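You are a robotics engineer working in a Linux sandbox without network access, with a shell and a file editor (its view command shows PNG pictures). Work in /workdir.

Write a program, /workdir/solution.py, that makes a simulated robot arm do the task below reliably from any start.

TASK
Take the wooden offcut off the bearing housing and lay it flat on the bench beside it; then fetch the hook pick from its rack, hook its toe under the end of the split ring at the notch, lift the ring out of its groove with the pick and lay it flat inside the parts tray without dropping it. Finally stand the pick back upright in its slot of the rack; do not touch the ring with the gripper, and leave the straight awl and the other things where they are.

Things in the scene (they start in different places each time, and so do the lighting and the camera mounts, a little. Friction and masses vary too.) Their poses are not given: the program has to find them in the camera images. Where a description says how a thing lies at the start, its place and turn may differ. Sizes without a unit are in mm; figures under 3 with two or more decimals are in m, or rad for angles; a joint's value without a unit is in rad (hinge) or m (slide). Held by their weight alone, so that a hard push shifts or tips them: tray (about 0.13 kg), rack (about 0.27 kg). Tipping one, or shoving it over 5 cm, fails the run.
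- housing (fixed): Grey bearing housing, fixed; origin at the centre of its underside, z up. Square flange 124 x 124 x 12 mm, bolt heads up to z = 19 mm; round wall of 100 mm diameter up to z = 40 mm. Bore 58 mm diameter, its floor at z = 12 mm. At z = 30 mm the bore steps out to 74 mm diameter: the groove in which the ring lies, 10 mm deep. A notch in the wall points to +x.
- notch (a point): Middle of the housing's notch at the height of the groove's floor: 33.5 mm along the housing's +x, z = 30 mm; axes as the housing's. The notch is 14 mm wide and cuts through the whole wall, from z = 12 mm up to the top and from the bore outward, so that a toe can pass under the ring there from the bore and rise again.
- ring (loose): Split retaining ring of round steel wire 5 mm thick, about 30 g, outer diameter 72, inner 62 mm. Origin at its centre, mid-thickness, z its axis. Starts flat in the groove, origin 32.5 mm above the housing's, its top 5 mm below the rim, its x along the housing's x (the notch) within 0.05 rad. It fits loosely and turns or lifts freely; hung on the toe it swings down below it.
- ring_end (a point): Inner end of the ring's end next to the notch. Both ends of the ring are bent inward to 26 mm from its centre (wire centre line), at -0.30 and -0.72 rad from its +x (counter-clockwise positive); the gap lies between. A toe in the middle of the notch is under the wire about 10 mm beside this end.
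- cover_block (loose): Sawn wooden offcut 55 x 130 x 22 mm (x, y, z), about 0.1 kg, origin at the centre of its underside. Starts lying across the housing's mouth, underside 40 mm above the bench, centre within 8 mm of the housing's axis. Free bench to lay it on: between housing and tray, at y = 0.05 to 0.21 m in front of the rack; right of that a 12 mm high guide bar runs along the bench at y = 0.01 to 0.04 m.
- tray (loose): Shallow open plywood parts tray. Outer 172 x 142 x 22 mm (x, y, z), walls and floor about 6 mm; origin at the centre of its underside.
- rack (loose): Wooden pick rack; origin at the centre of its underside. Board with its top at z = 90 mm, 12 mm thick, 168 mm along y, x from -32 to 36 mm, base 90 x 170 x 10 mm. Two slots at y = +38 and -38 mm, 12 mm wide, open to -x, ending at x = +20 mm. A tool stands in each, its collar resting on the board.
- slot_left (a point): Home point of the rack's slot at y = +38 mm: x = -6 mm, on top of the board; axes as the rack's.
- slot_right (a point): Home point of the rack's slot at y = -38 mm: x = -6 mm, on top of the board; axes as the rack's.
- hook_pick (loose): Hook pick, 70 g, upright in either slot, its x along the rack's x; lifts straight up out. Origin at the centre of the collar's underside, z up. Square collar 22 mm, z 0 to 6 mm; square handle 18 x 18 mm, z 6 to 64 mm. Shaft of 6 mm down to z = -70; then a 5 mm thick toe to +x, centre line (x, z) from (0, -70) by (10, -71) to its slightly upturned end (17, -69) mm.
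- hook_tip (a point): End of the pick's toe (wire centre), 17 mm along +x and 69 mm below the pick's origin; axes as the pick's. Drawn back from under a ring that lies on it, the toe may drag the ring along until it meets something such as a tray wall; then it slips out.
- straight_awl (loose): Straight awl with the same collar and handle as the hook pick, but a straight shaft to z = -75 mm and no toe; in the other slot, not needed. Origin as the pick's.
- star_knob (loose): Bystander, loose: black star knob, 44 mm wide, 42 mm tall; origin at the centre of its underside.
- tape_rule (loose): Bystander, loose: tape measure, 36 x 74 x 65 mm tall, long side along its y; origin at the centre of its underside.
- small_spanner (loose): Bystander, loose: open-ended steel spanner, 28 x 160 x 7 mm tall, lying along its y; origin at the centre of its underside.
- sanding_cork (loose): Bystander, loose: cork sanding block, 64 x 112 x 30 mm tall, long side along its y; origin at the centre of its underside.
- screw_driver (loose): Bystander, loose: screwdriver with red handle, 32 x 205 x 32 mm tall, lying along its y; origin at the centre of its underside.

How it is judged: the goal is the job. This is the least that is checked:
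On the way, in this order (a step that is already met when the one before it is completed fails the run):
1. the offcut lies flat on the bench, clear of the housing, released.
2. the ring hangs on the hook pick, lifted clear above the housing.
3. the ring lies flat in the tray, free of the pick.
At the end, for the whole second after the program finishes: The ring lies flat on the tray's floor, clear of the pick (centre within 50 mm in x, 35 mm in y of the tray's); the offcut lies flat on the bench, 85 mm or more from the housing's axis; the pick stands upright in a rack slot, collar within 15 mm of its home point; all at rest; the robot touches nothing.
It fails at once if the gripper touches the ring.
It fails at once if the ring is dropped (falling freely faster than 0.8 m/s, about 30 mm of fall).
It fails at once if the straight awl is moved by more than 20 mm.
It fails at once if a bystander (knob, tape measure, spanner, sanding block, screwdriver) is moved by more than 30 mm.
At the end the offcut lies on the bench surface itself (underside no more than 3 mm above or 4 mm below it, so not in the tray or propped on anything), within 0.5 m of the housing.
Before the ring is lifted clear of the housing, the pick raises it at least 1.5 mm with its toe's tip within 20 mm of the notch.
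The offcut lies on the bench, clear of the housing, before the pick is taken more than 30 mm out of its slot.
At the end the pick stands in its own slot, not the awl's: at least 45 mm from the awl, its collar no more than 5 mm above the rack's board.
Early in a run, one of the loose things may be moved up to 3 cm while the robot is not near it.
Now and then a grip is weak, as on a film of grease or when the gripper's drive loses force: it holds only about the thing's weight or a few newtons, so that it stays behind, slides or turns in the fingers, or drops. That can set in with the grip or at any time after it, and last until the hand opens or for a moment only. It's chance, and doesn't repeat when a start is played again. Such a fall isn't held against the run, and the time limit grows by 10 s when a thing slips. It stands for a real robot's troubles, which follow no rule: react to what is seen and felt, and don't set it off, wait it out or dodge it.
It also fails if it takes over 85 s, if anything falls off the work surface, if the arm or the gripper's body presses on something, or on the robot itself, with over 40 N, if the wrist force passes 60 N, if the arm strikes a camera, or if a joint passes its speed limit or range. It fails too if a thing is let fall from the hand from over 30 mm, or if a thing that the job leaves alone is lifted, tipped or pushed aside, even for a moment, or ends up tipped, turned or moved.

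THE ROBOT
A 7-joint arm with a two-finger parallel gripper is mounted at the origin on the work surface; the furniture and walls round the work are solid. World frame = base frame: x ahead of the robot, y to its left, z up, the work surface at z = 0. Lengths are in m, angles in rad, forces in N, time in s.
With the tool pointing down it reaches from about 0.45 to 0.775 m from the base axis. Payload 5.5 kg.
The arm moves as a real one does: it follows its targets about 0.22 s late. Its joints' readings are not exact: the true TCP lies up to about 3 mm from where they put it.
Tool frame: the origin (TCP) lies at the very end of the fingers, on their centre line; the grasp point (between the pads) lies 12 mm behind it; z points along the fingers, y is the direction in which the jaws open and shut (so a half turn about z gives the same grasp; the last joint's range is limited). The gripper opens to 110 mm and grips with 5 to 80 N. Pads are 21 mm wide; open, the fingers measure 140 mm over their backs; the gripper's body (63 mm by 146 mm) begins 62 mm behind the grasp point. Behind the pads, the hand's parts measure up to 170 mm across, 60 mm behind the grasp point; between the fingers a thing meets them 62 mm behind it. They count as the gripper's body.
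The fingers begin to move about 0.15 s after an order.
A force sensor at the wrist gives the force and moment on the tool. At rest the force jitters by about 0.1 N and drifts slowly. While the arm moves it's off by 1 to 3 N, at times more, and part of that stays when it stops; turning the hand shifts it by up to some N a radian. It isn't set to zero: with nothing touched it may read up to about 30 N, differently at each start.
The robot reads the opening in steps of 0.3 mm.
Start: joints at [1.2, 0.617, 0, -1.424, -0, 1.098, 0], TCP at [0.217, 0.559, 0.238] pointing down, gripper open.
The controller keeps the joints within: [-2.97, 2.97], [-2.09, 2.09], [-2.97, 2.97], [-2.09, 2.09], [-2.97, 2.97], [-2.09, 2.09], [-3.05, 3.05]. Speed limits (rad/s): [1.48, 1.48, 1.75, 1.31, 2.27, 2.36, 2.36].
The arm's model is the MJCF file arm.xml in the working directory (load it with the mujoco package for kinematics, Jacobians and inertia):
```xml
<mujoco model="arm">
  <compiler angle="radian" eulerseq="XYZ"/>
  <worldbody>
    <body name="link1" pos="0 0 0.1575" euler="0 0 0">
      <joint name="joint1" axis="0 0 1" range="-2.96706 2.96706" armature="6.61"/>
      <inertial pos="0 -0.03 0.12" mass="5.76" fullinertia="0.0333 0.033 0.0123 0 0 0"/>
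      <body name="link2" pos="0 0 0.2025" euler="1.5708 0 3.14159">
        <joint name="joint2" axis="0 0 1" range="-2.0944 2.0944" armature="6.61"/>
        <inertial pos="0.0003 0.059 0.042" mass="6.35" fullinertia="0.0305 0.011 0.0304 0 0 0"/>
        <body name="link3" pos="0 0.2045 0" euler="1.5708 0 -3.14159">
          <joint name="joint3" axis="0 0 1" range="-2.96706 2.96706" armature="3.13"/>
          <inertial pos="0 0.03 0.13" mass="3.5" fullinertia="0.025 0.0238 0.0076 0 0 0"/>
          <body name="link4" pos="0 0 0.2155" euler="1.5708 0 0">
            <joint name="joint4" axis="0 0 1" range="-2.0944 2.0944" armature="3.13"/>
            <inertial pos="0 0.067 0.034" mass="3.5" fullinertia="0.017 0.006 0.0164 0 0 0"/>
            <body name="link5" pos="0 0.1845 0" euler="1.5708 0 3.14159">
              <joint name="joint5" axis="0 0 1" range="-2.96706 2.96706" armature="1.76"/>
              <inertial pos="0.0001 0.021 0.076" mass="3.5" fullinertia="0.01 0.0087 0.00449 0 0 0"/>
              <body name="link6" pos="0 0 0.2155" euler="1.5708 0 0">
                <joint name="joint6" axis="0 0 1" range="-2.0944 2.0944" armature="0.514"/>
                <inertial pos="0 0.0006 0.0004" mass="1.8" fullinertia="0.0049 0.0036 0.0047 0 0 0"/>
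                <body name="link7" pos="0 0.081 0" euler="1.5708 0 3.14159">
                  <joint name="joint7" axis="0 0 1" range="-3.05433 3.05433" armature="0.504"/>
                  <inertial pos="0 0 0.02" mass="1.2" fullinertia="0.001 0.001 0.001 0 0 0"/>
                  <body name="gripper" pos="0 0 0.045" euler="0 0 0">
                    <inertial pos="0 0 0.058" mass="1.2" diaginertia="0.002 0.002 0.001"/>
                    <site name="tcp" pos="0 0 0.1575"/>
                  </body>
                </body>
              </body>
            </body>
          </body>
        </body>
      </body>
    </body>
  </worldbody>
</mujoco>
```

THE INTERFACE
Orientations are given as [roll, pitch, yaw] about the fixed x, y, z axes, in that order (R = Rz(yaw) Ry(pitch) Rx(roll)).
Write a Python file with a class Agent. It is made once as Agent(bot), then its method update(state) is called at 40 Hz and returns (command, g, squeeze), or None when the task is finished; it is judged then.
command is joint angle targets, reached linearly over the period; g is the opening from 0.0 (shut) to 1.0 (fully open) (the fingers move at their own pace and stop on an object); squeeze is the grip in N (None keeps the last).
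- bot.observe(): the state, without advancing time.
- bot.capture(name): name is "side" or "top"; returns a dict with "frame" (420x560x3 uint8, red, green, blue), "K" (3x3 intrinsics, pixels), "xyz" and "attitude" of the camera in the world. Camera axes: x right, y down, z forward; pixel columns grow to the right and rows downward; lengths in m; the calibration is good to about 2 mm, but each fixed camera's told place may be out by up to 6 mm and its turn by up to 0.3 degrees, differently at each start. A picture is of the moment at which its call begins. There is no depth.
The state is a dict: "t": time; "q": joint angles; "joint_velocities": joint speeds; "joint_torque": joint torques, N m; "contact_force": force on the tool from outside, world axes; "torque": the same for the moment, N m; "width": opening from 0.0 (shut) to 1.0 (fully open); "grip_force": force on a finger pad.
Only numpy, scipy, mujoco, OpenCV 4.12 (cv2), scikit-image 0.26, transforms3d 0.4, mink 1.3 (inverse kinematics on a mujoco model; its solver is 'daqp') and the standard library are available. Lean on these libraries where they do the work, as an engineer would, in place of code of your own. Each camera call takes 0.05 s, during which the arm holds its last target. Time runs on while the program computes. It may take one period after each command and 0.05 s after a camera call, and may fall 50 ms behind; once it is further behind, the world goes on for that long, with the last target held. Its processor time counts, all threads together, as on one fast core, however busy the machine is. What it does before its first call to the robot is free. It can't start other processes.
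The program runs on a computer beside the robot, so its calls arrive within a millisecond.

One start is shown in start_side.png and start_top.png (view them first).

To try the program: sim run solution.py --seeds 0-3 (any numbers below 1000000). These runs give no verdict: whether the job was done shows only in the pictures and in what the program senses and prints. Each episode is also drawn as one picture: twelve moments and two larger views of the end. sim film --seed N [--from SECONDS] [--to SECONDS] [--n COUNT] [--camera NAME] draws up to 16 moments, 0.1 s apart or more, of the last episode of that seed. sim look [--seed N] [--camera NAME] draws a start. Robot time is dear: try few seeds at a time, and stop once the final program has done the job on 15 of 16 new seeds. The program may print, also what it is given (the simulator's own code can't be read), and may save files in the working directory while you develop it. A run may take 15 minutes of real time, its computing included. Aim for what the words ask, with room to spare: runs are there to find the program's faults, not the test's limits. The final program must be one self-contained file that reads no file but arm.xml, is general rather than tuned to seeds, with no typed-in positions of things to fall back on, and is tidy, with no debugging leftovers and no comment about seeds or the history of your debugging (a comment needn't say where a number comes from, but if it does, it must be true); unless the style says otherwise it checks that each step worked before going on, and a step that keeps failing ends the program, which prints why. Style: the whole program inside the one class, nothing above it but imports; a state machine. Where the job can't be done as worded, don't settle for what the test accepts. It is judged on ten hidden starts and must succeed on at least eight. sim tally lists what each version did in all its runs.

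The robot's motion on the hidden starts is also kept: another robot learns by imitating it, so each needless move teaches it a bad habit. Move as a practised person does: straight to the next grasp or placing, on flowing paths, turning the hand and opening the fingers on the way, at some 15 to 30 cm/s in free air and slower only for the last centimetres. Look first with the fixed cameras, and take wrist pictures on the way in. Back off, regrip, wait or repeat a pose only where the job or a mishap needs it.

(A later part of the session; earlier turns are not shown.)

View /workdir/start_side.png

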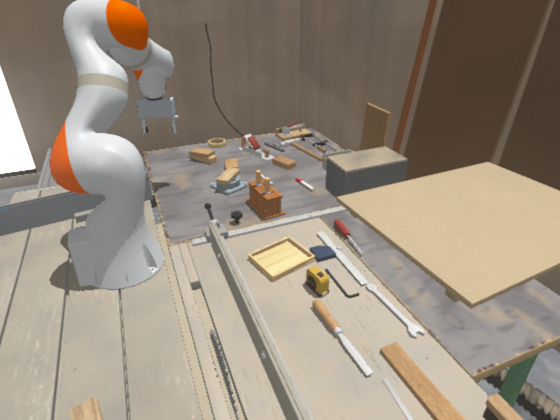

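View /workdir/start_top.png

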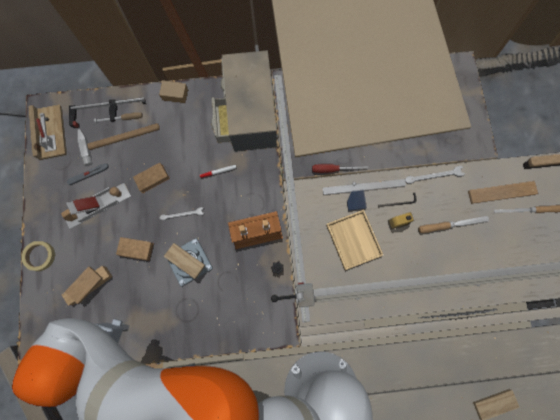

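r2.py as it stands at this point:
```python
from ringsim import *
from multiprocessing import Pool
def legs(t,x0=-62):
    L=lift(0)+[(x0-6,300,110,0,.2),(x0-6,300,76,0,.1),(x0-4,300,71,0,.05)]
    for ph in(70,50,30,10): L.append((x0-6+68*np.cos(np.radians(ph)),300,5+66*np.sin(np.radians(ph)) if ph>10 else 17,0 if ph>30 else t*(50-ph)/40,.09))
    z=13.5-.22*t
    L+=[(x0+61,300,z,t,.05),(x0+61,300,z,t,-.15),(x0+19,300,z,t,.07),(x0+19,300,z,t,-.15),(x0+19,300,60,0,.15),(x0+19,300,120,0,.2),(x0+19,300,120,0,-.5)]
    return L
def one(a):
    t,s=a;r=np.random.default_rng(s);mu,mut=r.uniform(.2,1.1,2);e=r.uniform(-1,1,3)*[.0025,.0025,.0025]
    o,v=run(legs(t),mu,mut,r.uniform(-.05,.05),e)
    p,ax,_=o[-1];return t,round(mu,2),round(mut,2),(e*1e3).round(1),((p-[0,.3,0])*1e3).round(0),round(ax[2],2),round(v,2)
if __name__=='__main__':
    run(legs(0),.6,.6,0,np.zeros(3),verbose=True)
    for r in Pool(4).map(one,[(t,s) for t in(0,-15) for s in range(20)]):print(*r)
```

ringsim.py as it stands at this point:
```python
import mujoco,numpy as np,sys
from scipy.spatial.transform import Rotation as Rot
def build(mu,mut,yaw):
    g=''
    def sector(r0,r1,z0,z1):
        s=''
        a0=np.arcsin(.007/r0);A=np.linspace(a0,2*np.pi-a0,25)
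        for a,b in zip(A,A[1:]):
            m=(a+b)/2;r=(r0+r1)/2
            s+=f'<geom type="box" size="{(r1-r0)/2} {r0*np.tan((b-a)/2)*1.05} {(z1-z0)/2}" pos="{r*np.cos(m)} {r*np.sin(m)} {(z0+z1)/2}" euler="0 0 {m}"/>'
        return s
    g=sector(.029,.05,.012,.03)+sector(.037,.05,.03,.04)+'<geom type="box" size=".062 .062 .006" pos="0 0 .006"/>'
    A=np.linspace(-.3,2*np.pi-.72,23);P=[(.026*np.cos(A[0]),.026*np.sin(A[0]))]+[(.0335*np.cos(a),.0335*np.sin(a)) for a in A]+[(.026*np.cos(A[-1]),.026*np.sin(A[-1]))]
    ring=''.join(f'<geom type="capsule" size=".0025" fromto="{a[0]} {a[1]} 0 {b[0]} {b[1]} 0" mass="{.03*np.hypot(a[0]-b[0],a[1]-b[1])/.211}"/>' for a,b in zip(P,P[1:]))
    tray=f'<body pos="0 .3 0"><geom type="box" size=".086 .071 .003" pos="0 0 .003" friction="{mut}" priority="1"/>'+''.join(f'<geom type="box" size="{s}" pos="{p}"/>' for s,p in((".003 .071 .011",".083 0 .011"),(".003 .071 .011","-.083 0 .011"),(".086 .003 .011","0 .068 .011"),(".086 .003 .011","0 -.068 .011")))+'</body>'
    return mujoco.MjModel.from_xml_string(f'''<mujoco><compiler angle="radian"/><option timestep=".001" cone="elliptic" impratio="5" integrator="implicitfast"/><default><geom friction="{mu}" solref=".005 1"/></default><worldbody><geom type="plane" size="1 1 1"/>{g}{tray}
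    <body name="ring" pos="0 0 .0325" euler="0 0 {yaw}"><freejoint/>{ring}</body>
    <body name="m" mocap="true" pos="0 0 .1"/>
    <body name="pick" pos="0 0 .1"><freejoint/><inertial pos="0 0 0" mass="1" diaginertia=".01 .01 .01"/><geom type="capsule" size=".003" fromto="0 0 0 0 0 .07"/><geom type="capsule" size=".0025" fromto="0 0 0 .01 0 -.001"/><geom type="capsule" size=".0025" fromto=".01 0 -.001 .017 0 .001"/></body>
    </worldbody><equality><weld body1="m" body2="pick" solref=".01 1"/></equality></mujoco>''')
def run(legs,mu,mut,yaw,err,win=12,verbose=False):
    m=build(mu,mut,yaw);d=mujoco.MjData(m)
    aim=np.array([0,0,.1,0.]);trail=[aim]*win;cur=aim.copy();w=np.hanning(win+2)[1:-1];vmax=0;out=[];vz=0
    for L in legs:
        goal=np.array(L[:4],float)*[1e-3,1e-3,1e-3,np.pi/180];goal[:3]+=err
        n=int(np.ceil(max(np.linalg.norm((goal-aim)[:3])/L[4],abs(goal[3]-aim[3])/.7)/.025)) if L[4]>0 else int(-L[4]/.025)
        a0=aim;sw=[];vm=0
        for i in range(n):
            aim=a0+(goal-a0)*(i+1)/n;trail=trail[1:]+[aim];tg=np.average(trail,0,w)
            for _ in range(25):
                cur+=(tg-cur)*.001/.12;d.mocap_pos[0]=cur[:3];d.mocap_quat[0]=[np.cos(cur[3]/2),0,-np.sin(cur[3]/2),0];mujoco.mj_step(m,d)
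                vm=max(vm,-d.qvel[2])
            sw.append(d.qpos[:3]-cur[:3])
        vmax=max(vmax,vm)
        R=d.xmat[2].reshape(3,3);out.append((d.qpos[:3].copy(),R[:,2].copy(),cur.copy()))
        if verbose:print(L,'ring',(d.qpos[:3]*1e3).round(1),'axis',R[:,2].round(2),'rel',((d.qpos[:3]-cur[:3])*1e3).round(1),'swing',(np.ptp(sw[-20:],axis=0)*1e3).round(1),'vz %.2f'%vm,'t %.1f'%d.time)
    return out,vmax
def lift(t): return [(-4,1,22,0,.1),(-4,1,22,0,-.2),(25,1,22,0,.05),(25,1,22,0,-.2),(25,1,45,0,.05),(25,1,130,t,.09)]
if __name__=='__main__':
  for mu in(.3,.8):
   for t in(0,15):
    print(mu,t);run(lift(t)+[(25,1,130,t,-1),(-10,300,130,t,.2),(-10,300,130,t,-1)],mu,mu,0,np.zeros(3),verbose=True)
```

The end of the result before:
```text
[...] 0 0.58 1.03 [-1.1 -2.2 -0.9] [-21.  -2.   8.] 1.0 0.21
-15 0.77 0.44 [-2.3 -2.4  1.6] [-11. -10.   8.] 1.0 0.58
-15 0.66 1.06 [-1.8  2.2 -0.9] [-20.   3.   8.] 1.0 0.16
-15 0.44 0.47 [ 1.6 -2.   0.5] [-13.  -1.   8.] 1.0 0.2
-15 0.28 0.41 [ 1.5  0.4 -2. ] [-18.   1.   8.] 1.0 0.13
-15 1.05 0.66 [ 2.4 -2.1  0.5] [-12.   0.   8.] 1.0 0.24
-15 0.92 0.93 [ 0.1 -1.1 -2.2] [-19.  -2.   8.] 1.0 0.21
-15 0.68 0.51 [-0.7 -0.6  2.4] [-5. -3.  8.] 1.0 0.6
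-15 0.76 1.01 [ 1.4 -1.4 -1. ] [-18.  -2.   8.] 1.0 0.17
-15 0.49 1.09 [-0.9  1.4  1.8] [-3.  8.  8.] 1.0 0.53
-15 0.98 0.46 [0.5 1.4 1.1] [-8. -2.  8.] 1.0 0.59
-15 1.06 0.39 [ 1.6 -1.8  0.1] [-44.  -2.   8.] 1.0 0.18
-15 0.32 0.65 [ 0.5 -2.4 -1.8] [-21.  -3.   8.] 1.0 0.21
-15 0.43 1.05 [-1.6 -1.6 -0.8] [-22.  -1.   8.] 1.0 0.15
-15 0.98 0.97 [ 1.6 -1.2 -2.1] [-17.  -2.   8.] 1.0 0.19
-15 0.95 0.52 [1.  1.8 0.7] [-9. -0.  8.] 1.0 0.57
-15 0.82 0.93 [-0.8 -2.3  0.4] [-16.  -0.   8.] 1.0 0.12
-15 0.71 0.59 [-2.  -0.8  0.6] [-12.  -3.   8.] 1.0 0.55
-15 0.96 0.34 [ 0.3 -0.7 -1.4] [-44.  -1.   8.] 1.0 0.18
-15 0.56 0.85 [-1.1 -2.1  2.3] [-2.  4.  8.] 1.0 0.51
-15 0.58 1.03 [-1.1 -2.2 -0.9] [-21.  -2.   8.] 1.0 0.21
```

```bash
cd /workdir; cat > r2.py <<'E'
from ringsim import *
from multiprocessing import Pool
def legs(t,W=-80):
    L=lift(0)+[(W+5,300,110,0,.2),(W+7,300,79,0,.1)]
    for x,z in [[(32,69),(57,57),(78,37),(90,14)],[(35,68),(62,55),(85,35),(100,14)]][t]:L.append((W+x,300,z,0,.09))
    L+=[(W+(90,100)[t],300,13.5,0,-.1),(W+41,300,13.5,0,.07),(W+41,300,13.5,0,-.15),(W+44,300,60,0,.15),(W+44,300,120,0,.2),(W+44,300,120,0,-.5)]
    return L
def one(a):
    t,s=a;r=np.random.default_rng(s);mu,mut=r.uniform(.2,1.1,2);e=r.uniform(-1,1,3)*[.003,.0025,.004]
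    o,v=run(legs(t),mu,mut,r.uniform(-.05,.05),e)
    p,ax,_=o[-1];return t,round(mu,2),round(mut,2),(e*1e3).round(1),((p-[0,.3,0])*1e3).round(0),round(ax[2],2),round(v,2)
if __name__=='__main__':
    for r in Pool(4).map(one,[(t,s) for t in(0,1) for s in range(30)]):print(*r)
E
python r2.py
```

```text
0 0.77 0.44 [-2.8 -2.4  2.5] [-3.  8.  8.] 1.0 0.52
0 0.66 1.06 [-2.1  2.2 -1.5] [-12.   9.   8.] 1.0 0.63
0 0.44 0.47 [ 1.9 -2.   0.8] [ 1. -1.  8.] 1.0 0.56
0 0.28 0.41 [ 1.8  0.4 -3.2] [-12.   9.   8.] 1.0 0.59
0 1.05 0.66 [ 2.9 -2.1  0.9] [4. 3. 8.] 1.0 0.57
0 0.92 0.93 [ 0.1 -1.1 -3.6] [-8. -1.  8.] 1.0 0.2
0 0.68 0.51 [-0.8 -0.6  3.9] [ -2. -12.   8.] 1.0 0.52
0 0.76 1.01 [ 1.7 -1.4 -1.6] [-4. -1.  8.] 1.0 0.22
0 0.49 1.09 [-1.1  1.4  3. ] [2. 3. 8.] 1.0 0.62
0 0.98 0.46 [0.6 1.4 1.7] [-0. 13.  8.] 1.0 0.58
0 1.06 0.39 [ 2.  -1.8  0.1] [-2. -5.  8.] 1.0 0.56
0 0.32 0.65 [ 0.6 -2.4 -2.8] [-7. -3.  8.] 1.0 0.17
0 0.43 1.05 [-1.9 -1.6 -1.2] [-9. 10.  8.] 1.0 0.64
0 0.98 0.97 [ 1.9 -1.2 -3.4] [-6. -2.  8.] 1.0 0.22
0 0.95 0.52 [1.2 1.8 1.1] [-0.  1.  8.] 1.0 0.6
0 0.82 0.93 [-0.9 -2.3  0.6] [-5. -5.  8.] 1.0 0.57
0 0.71 0.59 [-2.4 -0.8  1. ] [-1. -1.  8.] 1.0 0.51
0 0.96 0.34 [ 0.3 -0.7 -2.3] [-6. -1.  8.] 1.0 0.21
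0 0.56 0.85 [-1.3 -2.1  3.8] [ 6. -8.  8.] 1.0 0.63
0 0.58 1.03 [-1.4 -2.2 -1.5] [-7. -2.  8.] 1.0 0.18
0 0.45 0.62 [-2.3  0.1 -0.7] [-8.  9.  8.] 1.0 0.63
0 0.9 0.75 [ 1.3 -2.1  1. ] [ 0. -4.  8.] 1.0 0.59
0 0.53 0.38 [-2.5  0.8 -0.3] [-10. -15.   8.] 1.0 0.61
0 0.82 0.78 [-2.2 -1.9  1.2] [-6. -6.  8.] 1.0 0.5
0 0.5 0.56 [0.4 0.  0.5] [-3. 14.  8.] 1.0 0.58
0 0.34 0.2 [-1.7 -0.7 -4. ] [-10.  -1.   8.] 1.0 0.17
0 0.64 0.41 [-2.6  1.1  2.5] [  4. -11.   8.] 1.0 0.56
0 0.83 0.48 [-2.3 -0.9  3.4] [6. 8. 8.] 1.0 0.54
0 0.97 1.0 [ 1.6 -2.3 -3.6] [-6. -1.  8.] 1.0 0.18
0 0.25 0.66 [ 0.1 -1.2 -3. ] [-18.  -1.   8.] 1.0 0.21
1 0.77 0.44 [-2.8 -2.4  2.5] [-3.  8.  8.] 1.0 0.51
1 0.66 1.06 [-2.1  2.2 -1.5] [-13.   7.   8.] 1.0 0.62
1 0.44 0.47 [ 1.9 -2.   0.8] [ 2. -1.  8.] 1.0 0.57
1 0.28 0.41 [ 1.8  0.4 -3.2] [-20.   7.   8.] 1.0 0.56
1 1.05 0.66 [ 2.9 -2.1  0.9] [4. 1. 8.] 1.0 0.58
1 0.92 0.93 [ 0.1 -1.1 -3.6] [-8. -1.  8.] 1.0 0.2
1 0.68 0.51 [-0.8 -0.6  3.9] [  0. -10.   8.] 1.0 0.55
1 0.76 1.01 [ 1.7 -1.4 -1.6] [-0.  4.  8.] 1.0 0.54
1 0.49 1.09 [-1.1  1.4  3. ] [1. 1. 8.] 1.0 0.61
1 0.98 0.46 [0.6 1.4 1.7] [-0. 14.  8.] 1.0 0.58
1 1.06 0.39 [ 2.  -1.8  0.1] [-1. -5.  8.] 1.0 0.59
1 0.32 0.65 [ 0.6 -2.4 -2.8] [-9. -3.  8.] 1.0 0.15
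1 0.43 1.05 [-1.9 -1.6 -1.2] [-9.  9.  8.] 1.0 0.61
1 0.98 0.97 [ 1.9 -1.2 -3.4] [-6. -2.  8.] 1.0 0.2
1 0.95 0.52 [1.2 1.8 1.1] [1. 2. 8.] 1.0 0.62
1 0.82 0.93 [-0.9 -2.3  0.6] [-4. -4.  8.] 1.0 0.61
1 0.71 0.59 [-2.4 -0.8  1. ] [-1. -1.  8.] 1.0 0.51
1 0.96 0.34 [ 0.3 -0.7 -2.3] [-6. -1.  8.] 1.0 0.15
1 0.56 0.85 [-1.3 -2.1  3.8] [ 6. -7.  8.] 1.0 0.63
1 0.58 1.03 [-1.4 -2.2 -1.5] [-35.  37.  17.] 0.97 0.32
1 0.45 0.62 [-2.3  0.1 -0.7] [-7.  4.  8.] 1.0 0.61
1 0.9 0.75 [ 1.3 -2.1  1. ] [ 1. -2.  8.] 1.0 0.57
1 0.53 0.38 [-2.5  0.8 -0.3] [-10. -13.   8.] 1.0 0.63
1 0.82 0.78 [-2.2 -1.9  1.2] [-5. -6.  8.] 1.0 0.51
1 0.5 0.56 [0.4 0.  0.5] [-1.  9.  8.] 1.0 0.56
1 0.34 0.2 [-1.7 -0.7 -4. ] [-10.  -1.   8.] 1.0 0.17
1 0.64 0.41 [-2.6  1.1  2.5] [  4. -12.   8.] 1.0 0.63
1 0.83 0.48 [-2.3 -0.9  3.4] [ 2. -6.  8.] 1.0 0.47
1 0.97 1.0 [ 1.6 -2.3 -3.6] [-6. -1.  8.] 1.0 0.12
1 0.25 0.66 [ 0.1 -1.2 -3. ] [-10.  -1.   8.] 1.0 0.18
```

```bash
cd /workdir; cat > r3.py <<'E'
import ringsim
from r2 import *
src=open('ringsim.py').read().replace("sw.append(d.qpos[:3]-cur[:3])","""sw.append(d.qpos[:3]-cur[:3])
            if cur[1]>.29 and cur[2]<.085 and i%2==0 and d.time<7:
                R=d.xmat[2].reshape(3,3);a=R.T@(cur[:3]+[.006,0,0]-d.xpos[2]);print('%.2f'%d.time,(cur[:3]*1e3).round(0),(d.xpos[2]*1e3).round(0),R[:,2].round(2),'toe in ring',(a*1e3).round(1),'ang %.2f'%np.arctan2(a[1],a[0]),d.ncon)""").split('if __name')[0]
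exec(src)
run(legs(0),.95,.52,0,np.array([.0012,.0018,.0011]))
E
python r3.py
```

```text
5.35 [-69. 301.  84.] [-64. 301.  56.] [-1.   -0.02  0.01] toe in ring [27.5  2.5 -1. ] ang 0.09 1
5.40 [-66. 301.  81.] [-64. 299.  54.] [-1.   -0.    0.07] toe in ring [27.7  2.8 -1.5] ang 0.10 1
5.45 [-63. 301.  79.] [-62. 298.  51.] [-0.99  0.02  0.1 ] toe in ring [28.   2.9 -1.8] ang 0.10 1
5.50 [-60. 302.  77.] [-58. 298.  49.] [-0.99  0.04  0.1 ] toe in ring [28.   2.9 -1.9] ang 0.10 1
5.55 [-56. 302.  75.] [-53. 299.  47.] [-1.    0.05  0.05] toe in ring [28.   2.8 -1.8] ang 0.10 1
5.60 [-52. 302.  73.] [-47. 302.  45.] [-1.    0.07 -0.02] toe in ring [27.9  2.6 -1.7] ang 0.09 1
5.65 [-48. 302.  71.] [-42. 304.  43.] [-0.99  0.1  -0.06] toe in ring [27.9  2.4 -1.6] ang 0.09 1
5.70 [-44. 302.  69.] [-38. 305.  42.] [-0.99  0.13 -0.05] toe in ring [27.3  2.2 -1.4] ang 0.08 2
5.75 [-41. 302.  67.] [-36. 306.  42.] [-0.99  0.16  0.  ] toe in ring [25.7  0.4 -1.8] ang 0.01 2
5.78 [-39. 302.  66.] [-34. 307.  42.] [-0.98  0.18  0.03] toe in ring [25.  -1.1 -1.9] ang -0.04 2
5.83 [-35. 302.  64.] [-31. 307.  42.] [-0.97  0.21  0.12] toe in ring [23.4 -2.2 -0.9] ang -0.10 2
5.88 [-31. 302.  62.] [-27. 306.  41.] [-0.94  0.23  0.26] toe in ring [21.9 -1.6  3.1] ang -0.07 2
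5.93 [-27. 302.  60.] [-19. 303.  37.] [-0.84  0.22  0.49] toe in ring [18.8  0.4 13.3] ang 0.02 2
5.98 [-24. 302.  58.] [ -6. 299.  26.] [-0.53  0.11  0.84] toe in ring [ 6.4  2.3 32.9] ang 0.35 0
6.03 [-20. 302.  55.] [  2. 296.   9.] [0.01 0.   1.  ] toe in ring [-18.1  -2.5  46.5] ang -3.00 22
6.08 [-17. 302.  53.] [  2. 296.   8.] [-0. -0.  1.] toe in ring [-14.5  -0.7  44.1] ang -3.09 48
6.10 [-15. 302.  51.] [  2. 296.   8.] [-0.  0.  1.] toe in ring [-13.    0.   42.6] ang 3.14 48
6.15 [-12. 302.  48.] [  2. 296.   8.] [-0.  0.  1.] toe in ring [-10.1   1.5  39.7] ang 3.00 48
6.20 [ -9. 302.  45.] [  2. 296.   8.] [-0.  0.  1.] toe in ring [-7.2  2.9 36.7] ang 2.76 48
6.25 [ -6. 302.  42.] [  2. 296.   8.] [-0.  0.  1.] toe in ring [-4.6  4.2 33.5] ang 2.40 48
6.30 [ -3. 302.  39.] [  2. 296.   8.] [-0.  0.  1.] toe in ring [-2.1  5.4 30.2] ang 1.94 48
6.35 [ -1. 302.  35.] [  2. 296.   8.] [-0.  0.  1.] toe in ring [ 0.1  6.5 26.7] ang 1.55 48
6.40 [  2. 302.  32.] [  2. 296.   8.] [-0.  0.  1.] toe in ring [ 2.2  7.6 23. ] ang 1.29 48
6.45 [  4. 302.  28.] [  2. 296.   8.] [-0.  0.  1.] toe in ring [ 4.2  8.5 19.4] ang 1.12 48
6.50 [  6. 302.  25.] [  2. 296.   8.] [-0.  0.  1.] toe in ring [ 5.9  9.4 16. ] ang 1.01 48
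6.55 [  7. 302.  22.] [  2. 296.   8.] [-0.  0.  1.] toe in ring [ 7.3 10.1 13.1] ang 0.95 48
6.60 [  8. 302.  19.] [  2. 296.   8.] [-0.  0.  1.] toe in ring [ 8.1 10.5 10.8] ang 0.91 48
6.65 [  8. 302.  18.] [  2. 296.   8.] [-0.  0.  1.] toe in ring [ 8.1 10.5  9.2] ang 0.91 48
6.70 [  7. 302.  17.] [  2. 296.   8.] [-0.  0.  1.] toe in ring [ 7.3 10.1  8.2] ang 0.95 48
6.75 [  6. 302.  16.] [  2. 296.   8.] [-0.  0.  1.] toe in ring [5.7 9.3 7.5] ang 1.02 48
6.80 [  3. 302.  15.] [  2. 296.   8.] [-0.  0.  1.] toe in ring [3.6 8.3 7. ] ang 1.16 48
6.85 [  1. 302.  15.] [  2. 296.   8.] [-0.  0.  1.] toe in ring [1.2 7.1 6.7] ang 1.40 48
6.90 [ -2. 302.  15.] [  2. 296.   8.] [-0.  0.  1.] toe in ring [-1.5  5.7  6.5] ang 1.83 48
6.95 [ -6. 302.  15.] [  2. 296.   8.] [-0.  0.  1.] toe in ring [-4.3  4.3  6.4] ang 2.36 48
```

```bash
cd /workdir; cat > r2.py <<'E'
from ringsim import *
from multiprocessing import Pool
def legs(t,W=-80):
    L=lift(t)+[(W+3,300,110,t,.2),(W+8,300,75,t,.1)]
    for x,z,k in [(42,68,1),(58,64,1),(77,56,1),(94,41,.7),(105,24,.3),(107,13.5,0)]:L.append((W+x,300,z,t*k,.1))
    L+=[(W+107,300,13.5,0,-.1),(W+42,300,13.5,0,.1),(W+42,300,13.5,0,-.1),(W+48,300,40,0,.15),(W+48,300,120,0,.2),(W+48,300,120,0,-.5)]
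    return L
def one(a):
    t,s=a;r=np.random.default_rng(s);mu,mut=r.uniform(.2,1.1,2);e=r.uniform(-1,1,3)*[.003,.0025,.0035]
    o,v=run(legs(t),mu,mut,r.uniform(-.05,.05),e)
    p,ax,_=o[-1];return t,round(mu,2),round(mut,2),(e*1e3).round(1),((p-[0,.3,0])*1e3).round(0),round(ax[2],2),round(v,2)
if __name__=='__main__':
    for r in Pool(4).map(one,[(t,s) for t in(0,12) for s in range(30)]):print(*r)
E
python r2.py
```

```text
0 0.77 0.44 [-2.8 -2.4  2.2] [  6. -16.   8.] 1.0 0.53
0 0.66 1.06 [-2.1  2.2 -1.3] [-4.  4.  8.] 1.0 0.19
0 0.44 0.47 [ 1.9 -2.   0.7] [14. -3.  8.] 1.0 0.27
0 0.28 0.41 [ 1.8  0.4 -2.8] [-43.   1.   8.] 1.0 0.24
0 1.05 0.66 [ 2.9 -2.1  0.8] [15. -2.  8.] 1.0 0.23
0 0.92 0.93 [ 0.1 -1.1 -3.1] [-19.  -1.   8.] 1.0 0.21
0 0.68 0.51 [-0.8 -0.6  3.4] [12. -1.  8.] 1.0 0.24
0 0.76 1.01 [ 1.7 -1.4 -1.4] [-1. -1.  8.] 1.0 0.25
0 0.49 1.09 [-1.1  1.4  2.6] [8. 4. 8.] 1.0 0.3
0 0.98 0.46 [0.6 1.4 1.5] [5. 3. 8.] 1.0 0.28
0 1.06 0.39 [ 2.  -1.8  0.1] [-11.   3.  92.] -0.21 0.09
0 0.32 0.65 [ 0.6 -2.4 -2.5] [-3. -2.  8.] 1.0 0.16
0 0.43 1.05 [-1.9 -1.6 -1.1] [-2. -2.  8.] 1.0 0.41
0 0.98 0.97 [ 1.9 -1.2 -3. ] [-15.  -2.   8.] 1.0 0.2
0 0.95 0.52 [1.2 1.8 1. ] [14.  6.  8.] 1.0 0.24
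0 0.82 0.93 [-0.9 -2.3  0.5] [ 9. -2.  8.] 1.0 0.19
0 0.71 0.59 [-2.4 -0.8  0.9] [11.  2.  8.] 1.0 0.23
0 0.96 0.34 [ 0.3 -0.7 -2. ] [-44.   1.   8.] 1.0 0.22
0 0.56 0.85 [-1.3 -2.1  3.3] [ 9. -6.  8.] 1.0 0.18
0 0.58 1.03 [-1.4 -2.2 -1.3] [-3. -2.  8.] 1.0 0.14
0 0.45 0.62 [-2.3  0.1 -0.6] [-4.  5.  8.] 1.0 0.25
0 0.9 0.75 [ 1.3 -2.1  0.9] [12. -0.  8.] 1.0 0.28
0 0.53 0.38 [-2.5  0.8 -0.3] [-44.   6.   8.] 1.0 0.23
0 0.82 0.78 [-2.2 -1.9  1.1] [10.  0.  8.] 1.0 0.29
0 0.5 0.56 [0.4 0.  0.4] [-4.  9.  8.] -1.0 0.78
0 0.34 0.2 [-1.7 -0.7 -3.5] [-43.  -2.   8.] 1.0 0.2
0 0.64 0.41 [-2.6  1.1  2.2] [12.  8.  8.] 1.0 0.57
0 0.83 0.48 [-2.3 -0.9  3. ] [-43.  -3.   8.] 1.0 0.28
0 0.97 1.0 [ 1.6 -2.3 -3.1] [-5. -1.  8.] 1.0 0.15
0 0.25 0.66 [ 0.1 -1.2 -2.6] [-3. -0.  8.] 1.0 0.15
12 0.77 0.44 [-2.8 -2.4  2.2] [12. -4.  8.] 1.0 0.12
12 0.66 1.06 [-2.1  2.2 -1.3] [1. 2. 8.] 1.0 0.64
12 0.44 0.47 [ 1.9 -2.   0.7] [-11.  -9.  92.] -0.19 0.09
12 0.28 0.41 [ 1.8  0.4 -2.8] [-43.  -0.   8.] 1.0 0.24
12 1.05 0.66 [ 2.9 -2.1  0.8] [-6. -3. 92.] -0.24 0.09
12 0.92 0.93 [ 0.1 -1.1 -3.1] [-44.  -0.   8.] 1.0 0.2
12 0.68 0.51 [-0.8 -0.6  3.4] [-43.  -6.   8.] 1.0 0.28
12 0.76 1.01 [ 1.7 -1.4 -1.4] [-1. -0.  8.] 1.0 0.2
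12 0.49 1.09 [-1.1  1.4  2.6] [ 9. -1.  8.] 1.0 0.19
12 0.98 0.46 [0.6 1.4 1.5] [-7.  0. 93.] -0.19 0.09
12 1.06 0.39 [ 2.  -1.8  0.1] [-7.  1. 92.] -0.22 0.09
12 0.32 0.65 [ 0.6 -2.4 -2.5] [-3. -2.  8.] 1.0 0.19
12 0.43 1.05 [-1.9 -1.6 -1.1] [ 4. -0.  8.] 1.0 0.63
12 0.98 0.97 [ 1.9 -1.2 -3. ] [-12.  -2.  88.] -0.0 0.1
12 0.95 0.52 [1.2 1.8 1. ] [-15.   9.  93.] -0.14 0.1
12 0.82 0.93 [-0.9 -2.3  0.5] [ 3. -3.  8.] 1.0 0.26
12 0.71 0.59 [-2.4 -0.8  0.9] [11. -2.  8.] 1.0 0.29
12 0.96 0.34 [ 0.3 -0.7 -2. ] [-44.  -0.   8.] 1.0 0.2
12 0.56 0.85 [-1.3 -2.1  3.3] [ 6. -6.  8.] 1.0 0.29
12 0.58 1.03 [-1.4 -2.2 -1.3] [-3. -2.  8.] 1.0 0.17
12 0.45 0.62 [-2.3  0.1 -0.6] [-3.  5.  8.] 1.0 0.25
12 0.9 0.75 [ 1.3 -2.1  0.9] [-8. -7. 93.] -0.2 0.09
12 0.53 0.38 [-2.5  0.8 -0.3] [-43.   8.   8.] 1.0 0.21
12 0.82 0.78 [-2.2 -1.9  1.1] [11. -1.  8.] 1.0 0.26
12 0.5 0.56 [0.4 0.  0.4] [-43.  -2.   8.] 1.0 0.26
12 0.34 0.2 [-1.7 -0.7 -3.5] [-43.  -1.   8.] 1.0 0.2
12 0.64 0.41 [-2.6  1.1  2.2] [-44.  -4.   8.] 1.0 0.28
12 0.83 0.48 [-2.3 -0.9  3. ] [-44.  -9.   8.] 1.0 0.28
12 0.97 1.0 [ 1.6 -2.3 -3.1] [-10.  -6.  88.] -0.06 0.09
12 0.25 0.66 [ 0.1 -1.2 -2.6] [-4. -1.  8.] 1.0 0.23
```

```bash
cd /workdir; cat > r2.py <<'E'
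from ringsim import *
from multiprocessing import Pool
def A(up,dn,W=-80,end=42):
    L=lift(up)+[(W+3,300,110,up,.2),(W+8,300,75,up,.1)]
    z=13.5+.24*dn
    for x,h,k in [(42,68,0),(58,64,0),(77,56,.1),(93,42,.4),(103,27,.75),(105,z,1)]:L.append((W+x,300,h,up*(1-k)-dn*k,.1))
    return L+[(W+105,300,z,-dn,-.1),(W+end,300,z,-dn,.08),(W+end,300,z,-dn,-.1),(W+end+3,300,40,-dn,.15),(W+48,300,120,0,.2),(W+48,300,120,0,-.5)]
def B(up,dn,X=50):
    L=lift(up)+[(X+3,300,110,up,.2),(X,300,76,up,.1)]
    z=13.5+.24*dn
    for x,h,k in [(25,68,0),(45,56,0),(60,40,.2),(68,26,.7),(72,z,1)]:L.append((X-x,300,h,up*(1-k)-dn*k,.08))
    return L+[(X-100,300,z,-dn,.08),(X-100,300,z,-dn,-.1),(X-104,300,40,-dn,.15),(X-104,300,120,0,.2),(X-104,300,120,0,-.5)]
V={'A0,0':A(0,0),'A0,15':A(0,15,end=65),'A0,25':A(0,25,end=70),'A10,20':A(10,20,end=70),'B0,15':B(0,15),'B0,25':B(0,25),'B10,25':B(10,25),'B0,35':B(0,35)}
def one(a):
    t,s=a;r=np.random.default_rng(s);mu,mut=r.uniform(.25,1.,2);e=r.uniform(-1,1,3)*[.003,.0025,.003]
    o,v=run(V[t],mu,mut,r.uniform(-.05,.05),e)
    p,ax,_=o[-1];return p[2]<.0095 and abs(ax[2])>.99,v,mu,mut
if __name__=='__main__':
    P=Pool(4)
    for t in V:
        r=np.array(P.map(one,[(t,s) for s in range(60)]))
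        print(t,'bad',(r[:,0]==0).sum(),'v>.45',(r[:,1]>.45).sum(),'vmax %.2f med %.2f'%(r[:,1].max(),np.median(r[:,1])),r[r[:,0]==0,2:].round(2).tolist()[:8],flush=True)
E
time python r2.py
```

```text
A0,0 bad 2 v>.45 5 vmax 0.63 med 0.23 [[0.25, 0.9], [0.5, 0.59]]
A0,15 bad 5 v>.45 3 vmax 0.53 med 0.22 [[0.88, 0.37], [0.52, 0.4], [0.37, 0.25], [0.83, 0.58], [0.93, 0.31]]
A0,25 bad 2 v>.45 3 vmax 0.53 med 0.20 [[0.88, 0.37], [0.93, 0.31]]
A10,20 bad 7 v>.45 2 vmax 0.54 med 0.20 [[0.9, 0.47], [0.97, 0.41], [0.88, 0.37], [0.37, 0.25], [0.77, 0.49], [0.93, 0.3], [0.79, 0.26]]
B0,15 bad 40 v>.45 5 vmax 1.00 med 0.32 [[0.73, 0.45], [0.45, 0.47], [0.96, 0.63], [0.65, 0.51], [0.9, 0.47], [0.97, 0.41], [0.9, 0.89], [0.87, 0.52]]
B0,25 bad 20 v>.45 5 vmax 0.62 med 0.39 [[0.73, 0.45], [0.96, 0.63], [0.65, 0.51], [0.9, 0.47], [0.97, 0.41], [0.87, 0.52], [0.88, 0.37], [0.84, 0.7]]
B10,25 bad 23 v>.45 5 vmax 1.00 med 0.39 [[0.73, 0.45], [0.96, 0.63], [0.65, 0.51], [0.9, 0.47], [0.97, 0.41], [0.87, 0.52], [0.88, 0.37], [0.84, 0.7]]
B0,35 bad 9 v>.45 17 vmax 0.90 med 0.43 [[0.9, 0.47], [0.97, 0.41], [0.88, 0.37], [0.62, 0.43], [0.93, 0.3], [0.37, 0.68], [0.93, 0.31], [0.96, 0.48]]

real	0m44.487s
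user	2m43.859s
sys	0m0.159s
```

```bash
cd /workdir; cat > r3.py <<'E'
from r2 import *
src=open('ringsim.py').read().replace("sw.append(d.qpos[:3]-cur[:3])","""sw.append(d.qpos[:3]-cur[:3])
            if cur[1]>.29 and cur[2]<.08 and round(d.time/.025)%6==0:
                R=d.xmat[2].reshape(3,3);a=R.T@(cur[:3]+[.006,0,0]-d.xpos[2]);print('%.2f'%d.time,(cur[:3]*1e3).round(0),(d.xpos[2]*1e3).round(0),R[:,2].round(2),'toe in ring',(a*1e3).round(1),'ang %.2f'%np.arctan2(a[1],a[0]),'ryaw %.2f'%np.arctan2(R[1,0],R[0,0]))""").split('if __name')[0]
ns={};exec(src,ns)
for s in range(60):
    r=np.random.default_rng(s);mu,mut=r.uniform(.25,1.,2);e=r.uniform(-1,1,3)*[.003,.0025,.003];y=r.uniform(-.05,.05)
    if (round(mu,2),round(mut,2)) in((.25,.9),(.5,.59)): print(mu,mut,e);ns['run'](V['A0,0'],mu,mut,y,e)
r=np.random.default_rng(10);mu,mut=r.uniform(.2,1.1,2);e=r.uniform(-1,1,3)*[.003,.0025,.0035];print(mu,mut);ns['run'](V['A0,0'],mu,mut,r.uniform(-.05,.05),e)
E
python r3.py
```

```text
0.2530211826197827 0.9041326857029067 [-1.54354567e-03  7.55306489e-04 -9.54457022e-05]
5.55 [-62. 301.  74.] [-60. 297.  46.] [-0.89 -0.43  0.16] toe in ring [28.5 -0.3 -0.6] ang -0.01 ryaw 0.76
5.70 [-48. 301.  70.] [-42. 305.  42.] [-0.89 -0.45 -0.1 ] toe in ring [28.7 -0.8 -0.1] ang -0.03 ryaw -1.80
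5.85 [-35. 301.  67.] [-33. 305.  42.] [-0.87 -0.49  0.05] toe in ring [25.6 -1.1 -0.4] ang -0.04 ryaw -0.81
6.00 [-21. 301.  62.] [-22. 307.  40.] [-0.83 -0.44  0.33] toe in ring [23.5 -0.7  4.5] ang -0.03 ryaw -0.31
6.15 [ -9. 301.  57.] [-11. 306.  36.] [-0.78  0.27  0.57] toe in ring [22.6 -2.4  3.5] ang -0.11 ryaw -0.34
6.30 [  3. 301.  49.] [ -5. 307.  34.] [-0.44  0.61  0.66] toe in ring [20.8 -3.2 -0. ] ang -0.15 ryaw -0.27
6.45 [ 12. 301.  39.] [ 11. 307.  14.] [0.14 0.12 0.98] toe in ring [ 4.9 -8.9 24.4] ang -1.07 ryaw -0.10
6.60 [ 19. 301.  28.] [ 11. 308.  13.] [0.01 0.14 0.99] toe in ring [14.  -8.2 13.5] ang -0.53 ryaw -0.07
6.75 [ 22. 301.  18.] [ 11. 307.   9.] [ 0. -0.  1.] toe in ring [17.2 -4.2  9.8] ang -0.24 ryaw -0.11
6.90 [ 18. 301.  15.] [ 11. 307.   8.] [-0.  0.  1.] toe in ring [13.3 -4.6  6.3] ang -0.34 ryaw -0.11
7.05 [  8. 301.  14.] [ 11. 307.   8.] [-0.  0.  1.] toe in ring [ 4.  -5.7  5.3] ang -0.95 ryaw -0.11
7.20 [ -3. 301.  14.] [ 11. 307.   8.] [-0.  0.  1.] toe in ring [-7.  -6.9  5. ] ang -2.36 ryaw -0.11
7.35 [-14. 301.  13.] [ 11. 307.   8.] [-0.  0.  1.] toe in ring [-18.6  -8.2   4.9] ang -2.73 ryaw -0.11
7.50 [-26. 301.  13.] [  7. 306.  22.] [-0.42 -0.04  0.9 ] toe in ring [-27.4  -8.8   3.5] ang -2.83 ryaw -0.14
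7.65 [-35. 301.  14.] [-27. 302.  42.] [-0.99  0.1  -0.04] toe in ring [-26.2  -8.1   3. ] ang -2.84 ryaw -1.84
7.80 [-37. 301.  23.] [-29. 304.  42.] [-0.99 -0.11 -0.09] toe in ring [-18.   -6.3   4.1] ang -2.80 ryaw -1.90
7.95 [-37. 301.  41.] [-30. 307.  42.] [-0.93 -0.36 -0.1 ] toe in ring [-0.2 -5.3  3.2] ang -1.61 ryaw -2.11
8.10 [-36. 301.  66.] [-27. 304.  42.] [-0.8 -0.6 -0.1] toe in ring [24.3  3.   1.6] ang 0.12 ryaw -1.48
0.5034621691627934 0.5938716670775147 [ 0.00261004  0.00223413 -0.00241929]
5.55 [-59. 302.  73.] [-58. 298.  45.] [-0.97 -0.21  0.11] toe in ring [28.   4.5 -2. ] ang 0.16 ryaw -0.24
5.70 [-46. 302.  68.] [-43. 304.  41.] [-0.97 -0.2   0.17] toe in ring [27.3  2.1  2. ] ang 0.08 ryaw -0.52
5.85 [-33. 302.  65.] [-34. 304.  39.] [-0.92 -0.11  0.37] toe in ring [26.5  1.3  2.4] ang 0.05 ryaw -0.26
6.00 [-19. 302.  61.] [-26. 304.  37.] [-0.86 -0.08  0.5 ] toe in ring [26.5  1.2  1.1] ang 0.04 ryaw -0.19
6.15 [ -7. 302.  55.] [-18. 304.  35.] [-0.78 -0.06  0.62] toe in ring [27.5  1.3 -0.9] ang 0.05 ryaw -0.16
6.30 [  5. 302.  48.] [-12. 304.  31.] [-0.67 -0.05  0.74] toe in ring [28.2  1.4 -2.4] ang 0.05 ryaw -0.13
6.45 [ 15. 302.  38.] [ -5. 303.  26.] [-0.53 -0.04  0.85] toe in ring [28.4  1.4 -3.3] ang 0.05 ryaw -0.11
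6.60 [ 22. 302.  27.] [ -0. 303.  21.] [-0.37 -0.02  0.93] toe in ring [28.6  1.4 -4.1] ang 0.05 ryaw -0.10
6.75 [ 26. 302.  17.] [  2. 303.  15.] [-0.21 -0.01  0.98] toe in ring [28.9  1.5 -4.3] ang 0.05 ryaw -0.10
6.90 [ 23. 302.  13.] [  1. 304.  13.] [-0.13 -0.01  0.99] toe in ring [27.9  1.4 -3.8] ang 0.05 ryaw -0.10
7.05 [ 14. 302.  12.] [ -7. 304.  12.] [-0.11 -0.    0.99] toe in ring [26.9  1.3 -3.7] ang 0.05 ryaw -0.10
7.20 [  3. 302.  11.] [-17. 304.  12.] [-0.11 -0.    0.99] toe in ring [26.2  1.2 -3.7] ang 0.05 ryaw -0.11
7.35 [ -8. 302.  11.] [-28. 304.  12.] [-0.11 -0.    0.99] toe in ring [25.7  1.1 -3.8] ang 0.04 ryaw -0.12
7.50 [-20. 302.  11.] [-39. 305.  12.] [-0.11  0.    0.99] toe in ring [25.1  1.  -3.9] ang 0.04 ryaw -0.14
7.65 [-30. 302.  11.] [-45. 304.  13.] [-0.13 -0.    0.99] toe in ring [20.6  0.9 -4.2] ang 0.04 ryaw -0.15
7.80 [-33. 302.  18.] [-45. 304.  15.] [-0.19  0.    0.98] toe in ring [18.3  0.7 -0.2] ang 0.04 ryaw -0.16
7.95 [-33. 302.  35.] [-43. 304.  23.] [-0.43 -0.    0.9 ] toe in ring [19.7  1.   4. ] ang 0.05 ryaw -0.16
8.10 [-32. 302.  59.] [-33. 304.  35.] [-0.79 -0.03  0.61] toe in ring [23.5  2.   9.1] ang 0.09 ryaw -0.21
1.060401538666078 0.3869136290712322
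5.55 [-58. 298.  74.] [-56. 296.  46.] [-0.99 -0.15  0.07] toe in ring [28.4 -0.2 -1.9] ang -0.01 ryaw 0.80
5.70 [-45. 298.  70.] [-40. 301.  42.] [-1.   -0.1  -0.02] toe in ring [28.5 -0.5 -1.9] ang -0.02 ryaw -1.67
5.85 [-31. 298.  67.] [-28. 299.  41.] [-0.96 -0.07  0.27] toe in ring [26.   3.4  4. ] ang 0.13 ryaw -0.50
6.00 [-18. 298.  63.] [-20. 299.  39.] [-0.9   0.09  0.44] toe in ring [25.1  2.4  3.1] ang 0.10 ryaw -0.35
6.15 [ -5. 298.  57.] [-11. 299.  36.] [-0.82  0.03  0.57] toe in ring [24.1  2.6  2. ] ang 0.11 ryaw -0.26
6.30 [  6. 298.  49.] [ -4. 299.  32.] [-0.71  0.02  0.71] toe in ring [23.2  2.5  0.5] ang 0.11 ryaw -0.21
6.45 [ 16. 298.  39.] [  2. 299.  27.] [-0.57  0.01  0.82] toe in ring [22.6  2.5 -1.2] ang 0.11 ryaw -0.18
6.60 [ 22. 298.  28.] [  7. 299.  22.] [-0.4   0.06  0.92] toe in ring [22.1  2.5 -3.1] ang 0.11 ryaw -0.16
6.75 [ 25. 298.  19.] [  9. 299.  17.] [-0.25 -0.03  0.97] toe in ring [21.9  2.4 -4.1] ang 0.11 ryaw -0.15
6.90 [ 21. 298.  15.] [  6. 299.  15.] [-0.19 -0.    0.98] toe in ring [21.2  2.2 -3.9] ang 0.11 ryaw -0.16
7.05 [ 12. 298.  14.] [ -3. 299.  14.] [-0.17  0.03  0.99] toe in ring [20.8  2.2 -3.9] ang 0.11 ryaw -0.16
7.20 [  1. 298.  14.] [-14. 300.  14.] [-0.17  0.02  0.99] toe in ring [20.7  2.1 -3.9] ang 0.10 ryaw -0.16
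7.35 [-11. 298.  14.] [-26. 300.  14.] [-0.17 -0.    0.99] toe in ring [20.6  2.  -3.9] ang 0.10 ryaw -0.17
7.50 [-23. 298.  14.] [-38. 300.  14.] [-0.17  0.    0.99] toe in ring [20.7  1.9 -3.9] ang 0.09 ryaw -0.18
7.65 [-31. 298.  14.] [-45. 300.  14.] [-0.17  0.01  0.99] toe in ring [19.1  1.5 -3.1] ang 0.08 ryaw -0.18
7.80 [-34. 298.  23.] [-45. 300.  17.] [-0.25  0.01  0.97] toe in ring [18.2  1.4  1.3] ang 0.08 ryaw -0.19
7.95 [-33. 298.  41.] [-41. 300.  26.] [-0.52  0.01  0.86] toe in ring [20.1  1.8  5.7] ang 0.09 ryaw -0.20
8.10 [-32. 298.  66.] [-28. 299.  38.] [-0.89 -0.01  0.45] toe in ring [25.4  3.  10.8] ang 0.12 ryaw -0.33
```

```bash
cd /workdir; cat > r4.py <<'E'
from ringsim import *
from multiprocessing import Pool
def A(up,P,v=.1,W=-80):
    L=lift(up)+[(W+3,300,110,up,.2)]
    for x,h in P:L.append((W+x,300,h,up*min(1,(h-13)/40),v))
    return L+[(W+x,300,h,0,-.5)]
P1=[(8,75),(42,68),(58,64),(77,56),(93,42),(103,27),(105,13.5)]
P2=[(8,74),(40,68.5),(62,64),(82,56),(98,42),(107,27),(109,13.5)]
P3=[(8,73),(30,69),(52,64.5),(72,56),(88,42),(97,27),(99,13.5)]
P4=[(8,73),(50,67),(70,62),(88,53),(101,41),(110,27),(112,13.5)]
V={(u,i,v):A(u,P,v) for u in(0,15) for i,P in enumerate((P1,P2,P3,P4)) for v in(.07,.11)}
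def one(a):
    t,s=a;r=np.random.default_rng(s);mu,mut=r.uniform(.25,1.,2);e=r.uniform(-1,1,3)*[.003,.0025,.0025]
    o,v=run(V[t],mu,mut,r.uniform(-.05,.05),e)
    p,ax,c=o[-1];return ax[2]>.9,v,(p-c)[0]
if __name__=='__main__':
    P=Pool(4)
    for t in V:
        r=np.array(P.map(one,[(t,s) for s in range(60)]))
        print(t,'bad',(r[:,0]==0).sum(),'v>.35',(r[:,1]>.35).sum(),'vmax %.2f med %.2f'%(r[:,1].max(),np.median(r[:,1])),np.percentile(r[:,2]*1e3,[0,50,100]).round(),flush=True)
E
time python r4.py
```

```text
multiprocessing.pool.RemoteTraceback: 
"""
Traceback (most recent call last):
  File "/workdir/r4.py", line 15, in one
    p,ax,c=o[-1];return ax[2]>.9,v,(p-c)[0]
                                    ~^~
ValueError: operands could not be broadcast together with shapes (3,) (4,) 
"""

The above exception was the direct cause of the following exception:

Traceback (most recent call last):
  File "/workdir/r4.py", line 19, in <module>
    r=np.array(P.map(one,[(t,s) for s in range(60)]))
               ~~~~~^^^^^^^^^^^^^^^^^^^^^^^^^^^^^^^^
ValueError: operands could not be broadcast together with shapes (3,) (4,) 

real	0m1.449s
user	0m5.031s
sys	0m0.052s
```

```bash
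cd /workdir; sed -i 's/(p-c)\[0\]/p[0]-c[0]/' r4.py; python r4.py
```

```text
(0, 0, 0.07) bad 0 v>.35 0 vmax 0.14 med 0.08 [-25. -20. -17.]
(0, 0, 0.11) bad 0 v>.35 6 vmax 0.63 med 0.09 [-28. -19.  -8.]
(0, 1, 0.07) bad 0 v>.35 0 vmax 0.15 med 0.08 [-26. -20. -17.]
(0, 1, 0.11) bad 0 v>.35 4 vmax 0.63 med 0.09 [-27. -19. -10.]
(0, 2, 0.07) bad 0 v>.35 0 vmax 0.15 med 0.08 [-25. -19. -15.]
(0, 2, 0.11) bad 0 v>.35 4 vmax 0.64 med 0.10 [-26. -20.  -7.]
(0, 3, 0.07) bad 0 v>.35 0 vmax 0.15 med 0.08 [-26. -21. -16.]
(0, 3, 0.11) bad 0 v>.35 2 vmax 0.64 med 0.10 [-28. -20. -13.]
(15, 0, 0.07) bad 0 v>.35 0 vmax 0.14 med 0.08 [-28. -23. -13.]
(15, 0, 0.11) bad 0 v>.35 6 vmax 0.58 med 0.09 [-28. -21.  -6.]
(15, 1, 0.07) bad 0 v>.35 0 vmax 0.15 med 0.08 [-28. -23. -13.]
(15, 1, 0.11) bad 0 v>.35 1 vmax 0.40 med 0.09 [-28. -22. -10.]
(15, 2, 0.07) bad 0 v>.35 0 vmax 0.14 med 0.08 [-28. -23. -14.]
(15, 2, 0.11) bad 0 v>.35 6 vmax 0.58 med 0.10 [-28. -21.  -4.]
(15, 3, 0.07) bad 0 v>.35 0 vmax 0.16 med 0.08 [-28. -23. -13.]
(15, 3, 0.11) bad 0 v>.35 0 vmax 0.11 med 0.10 [-28. -23. -14.]
```

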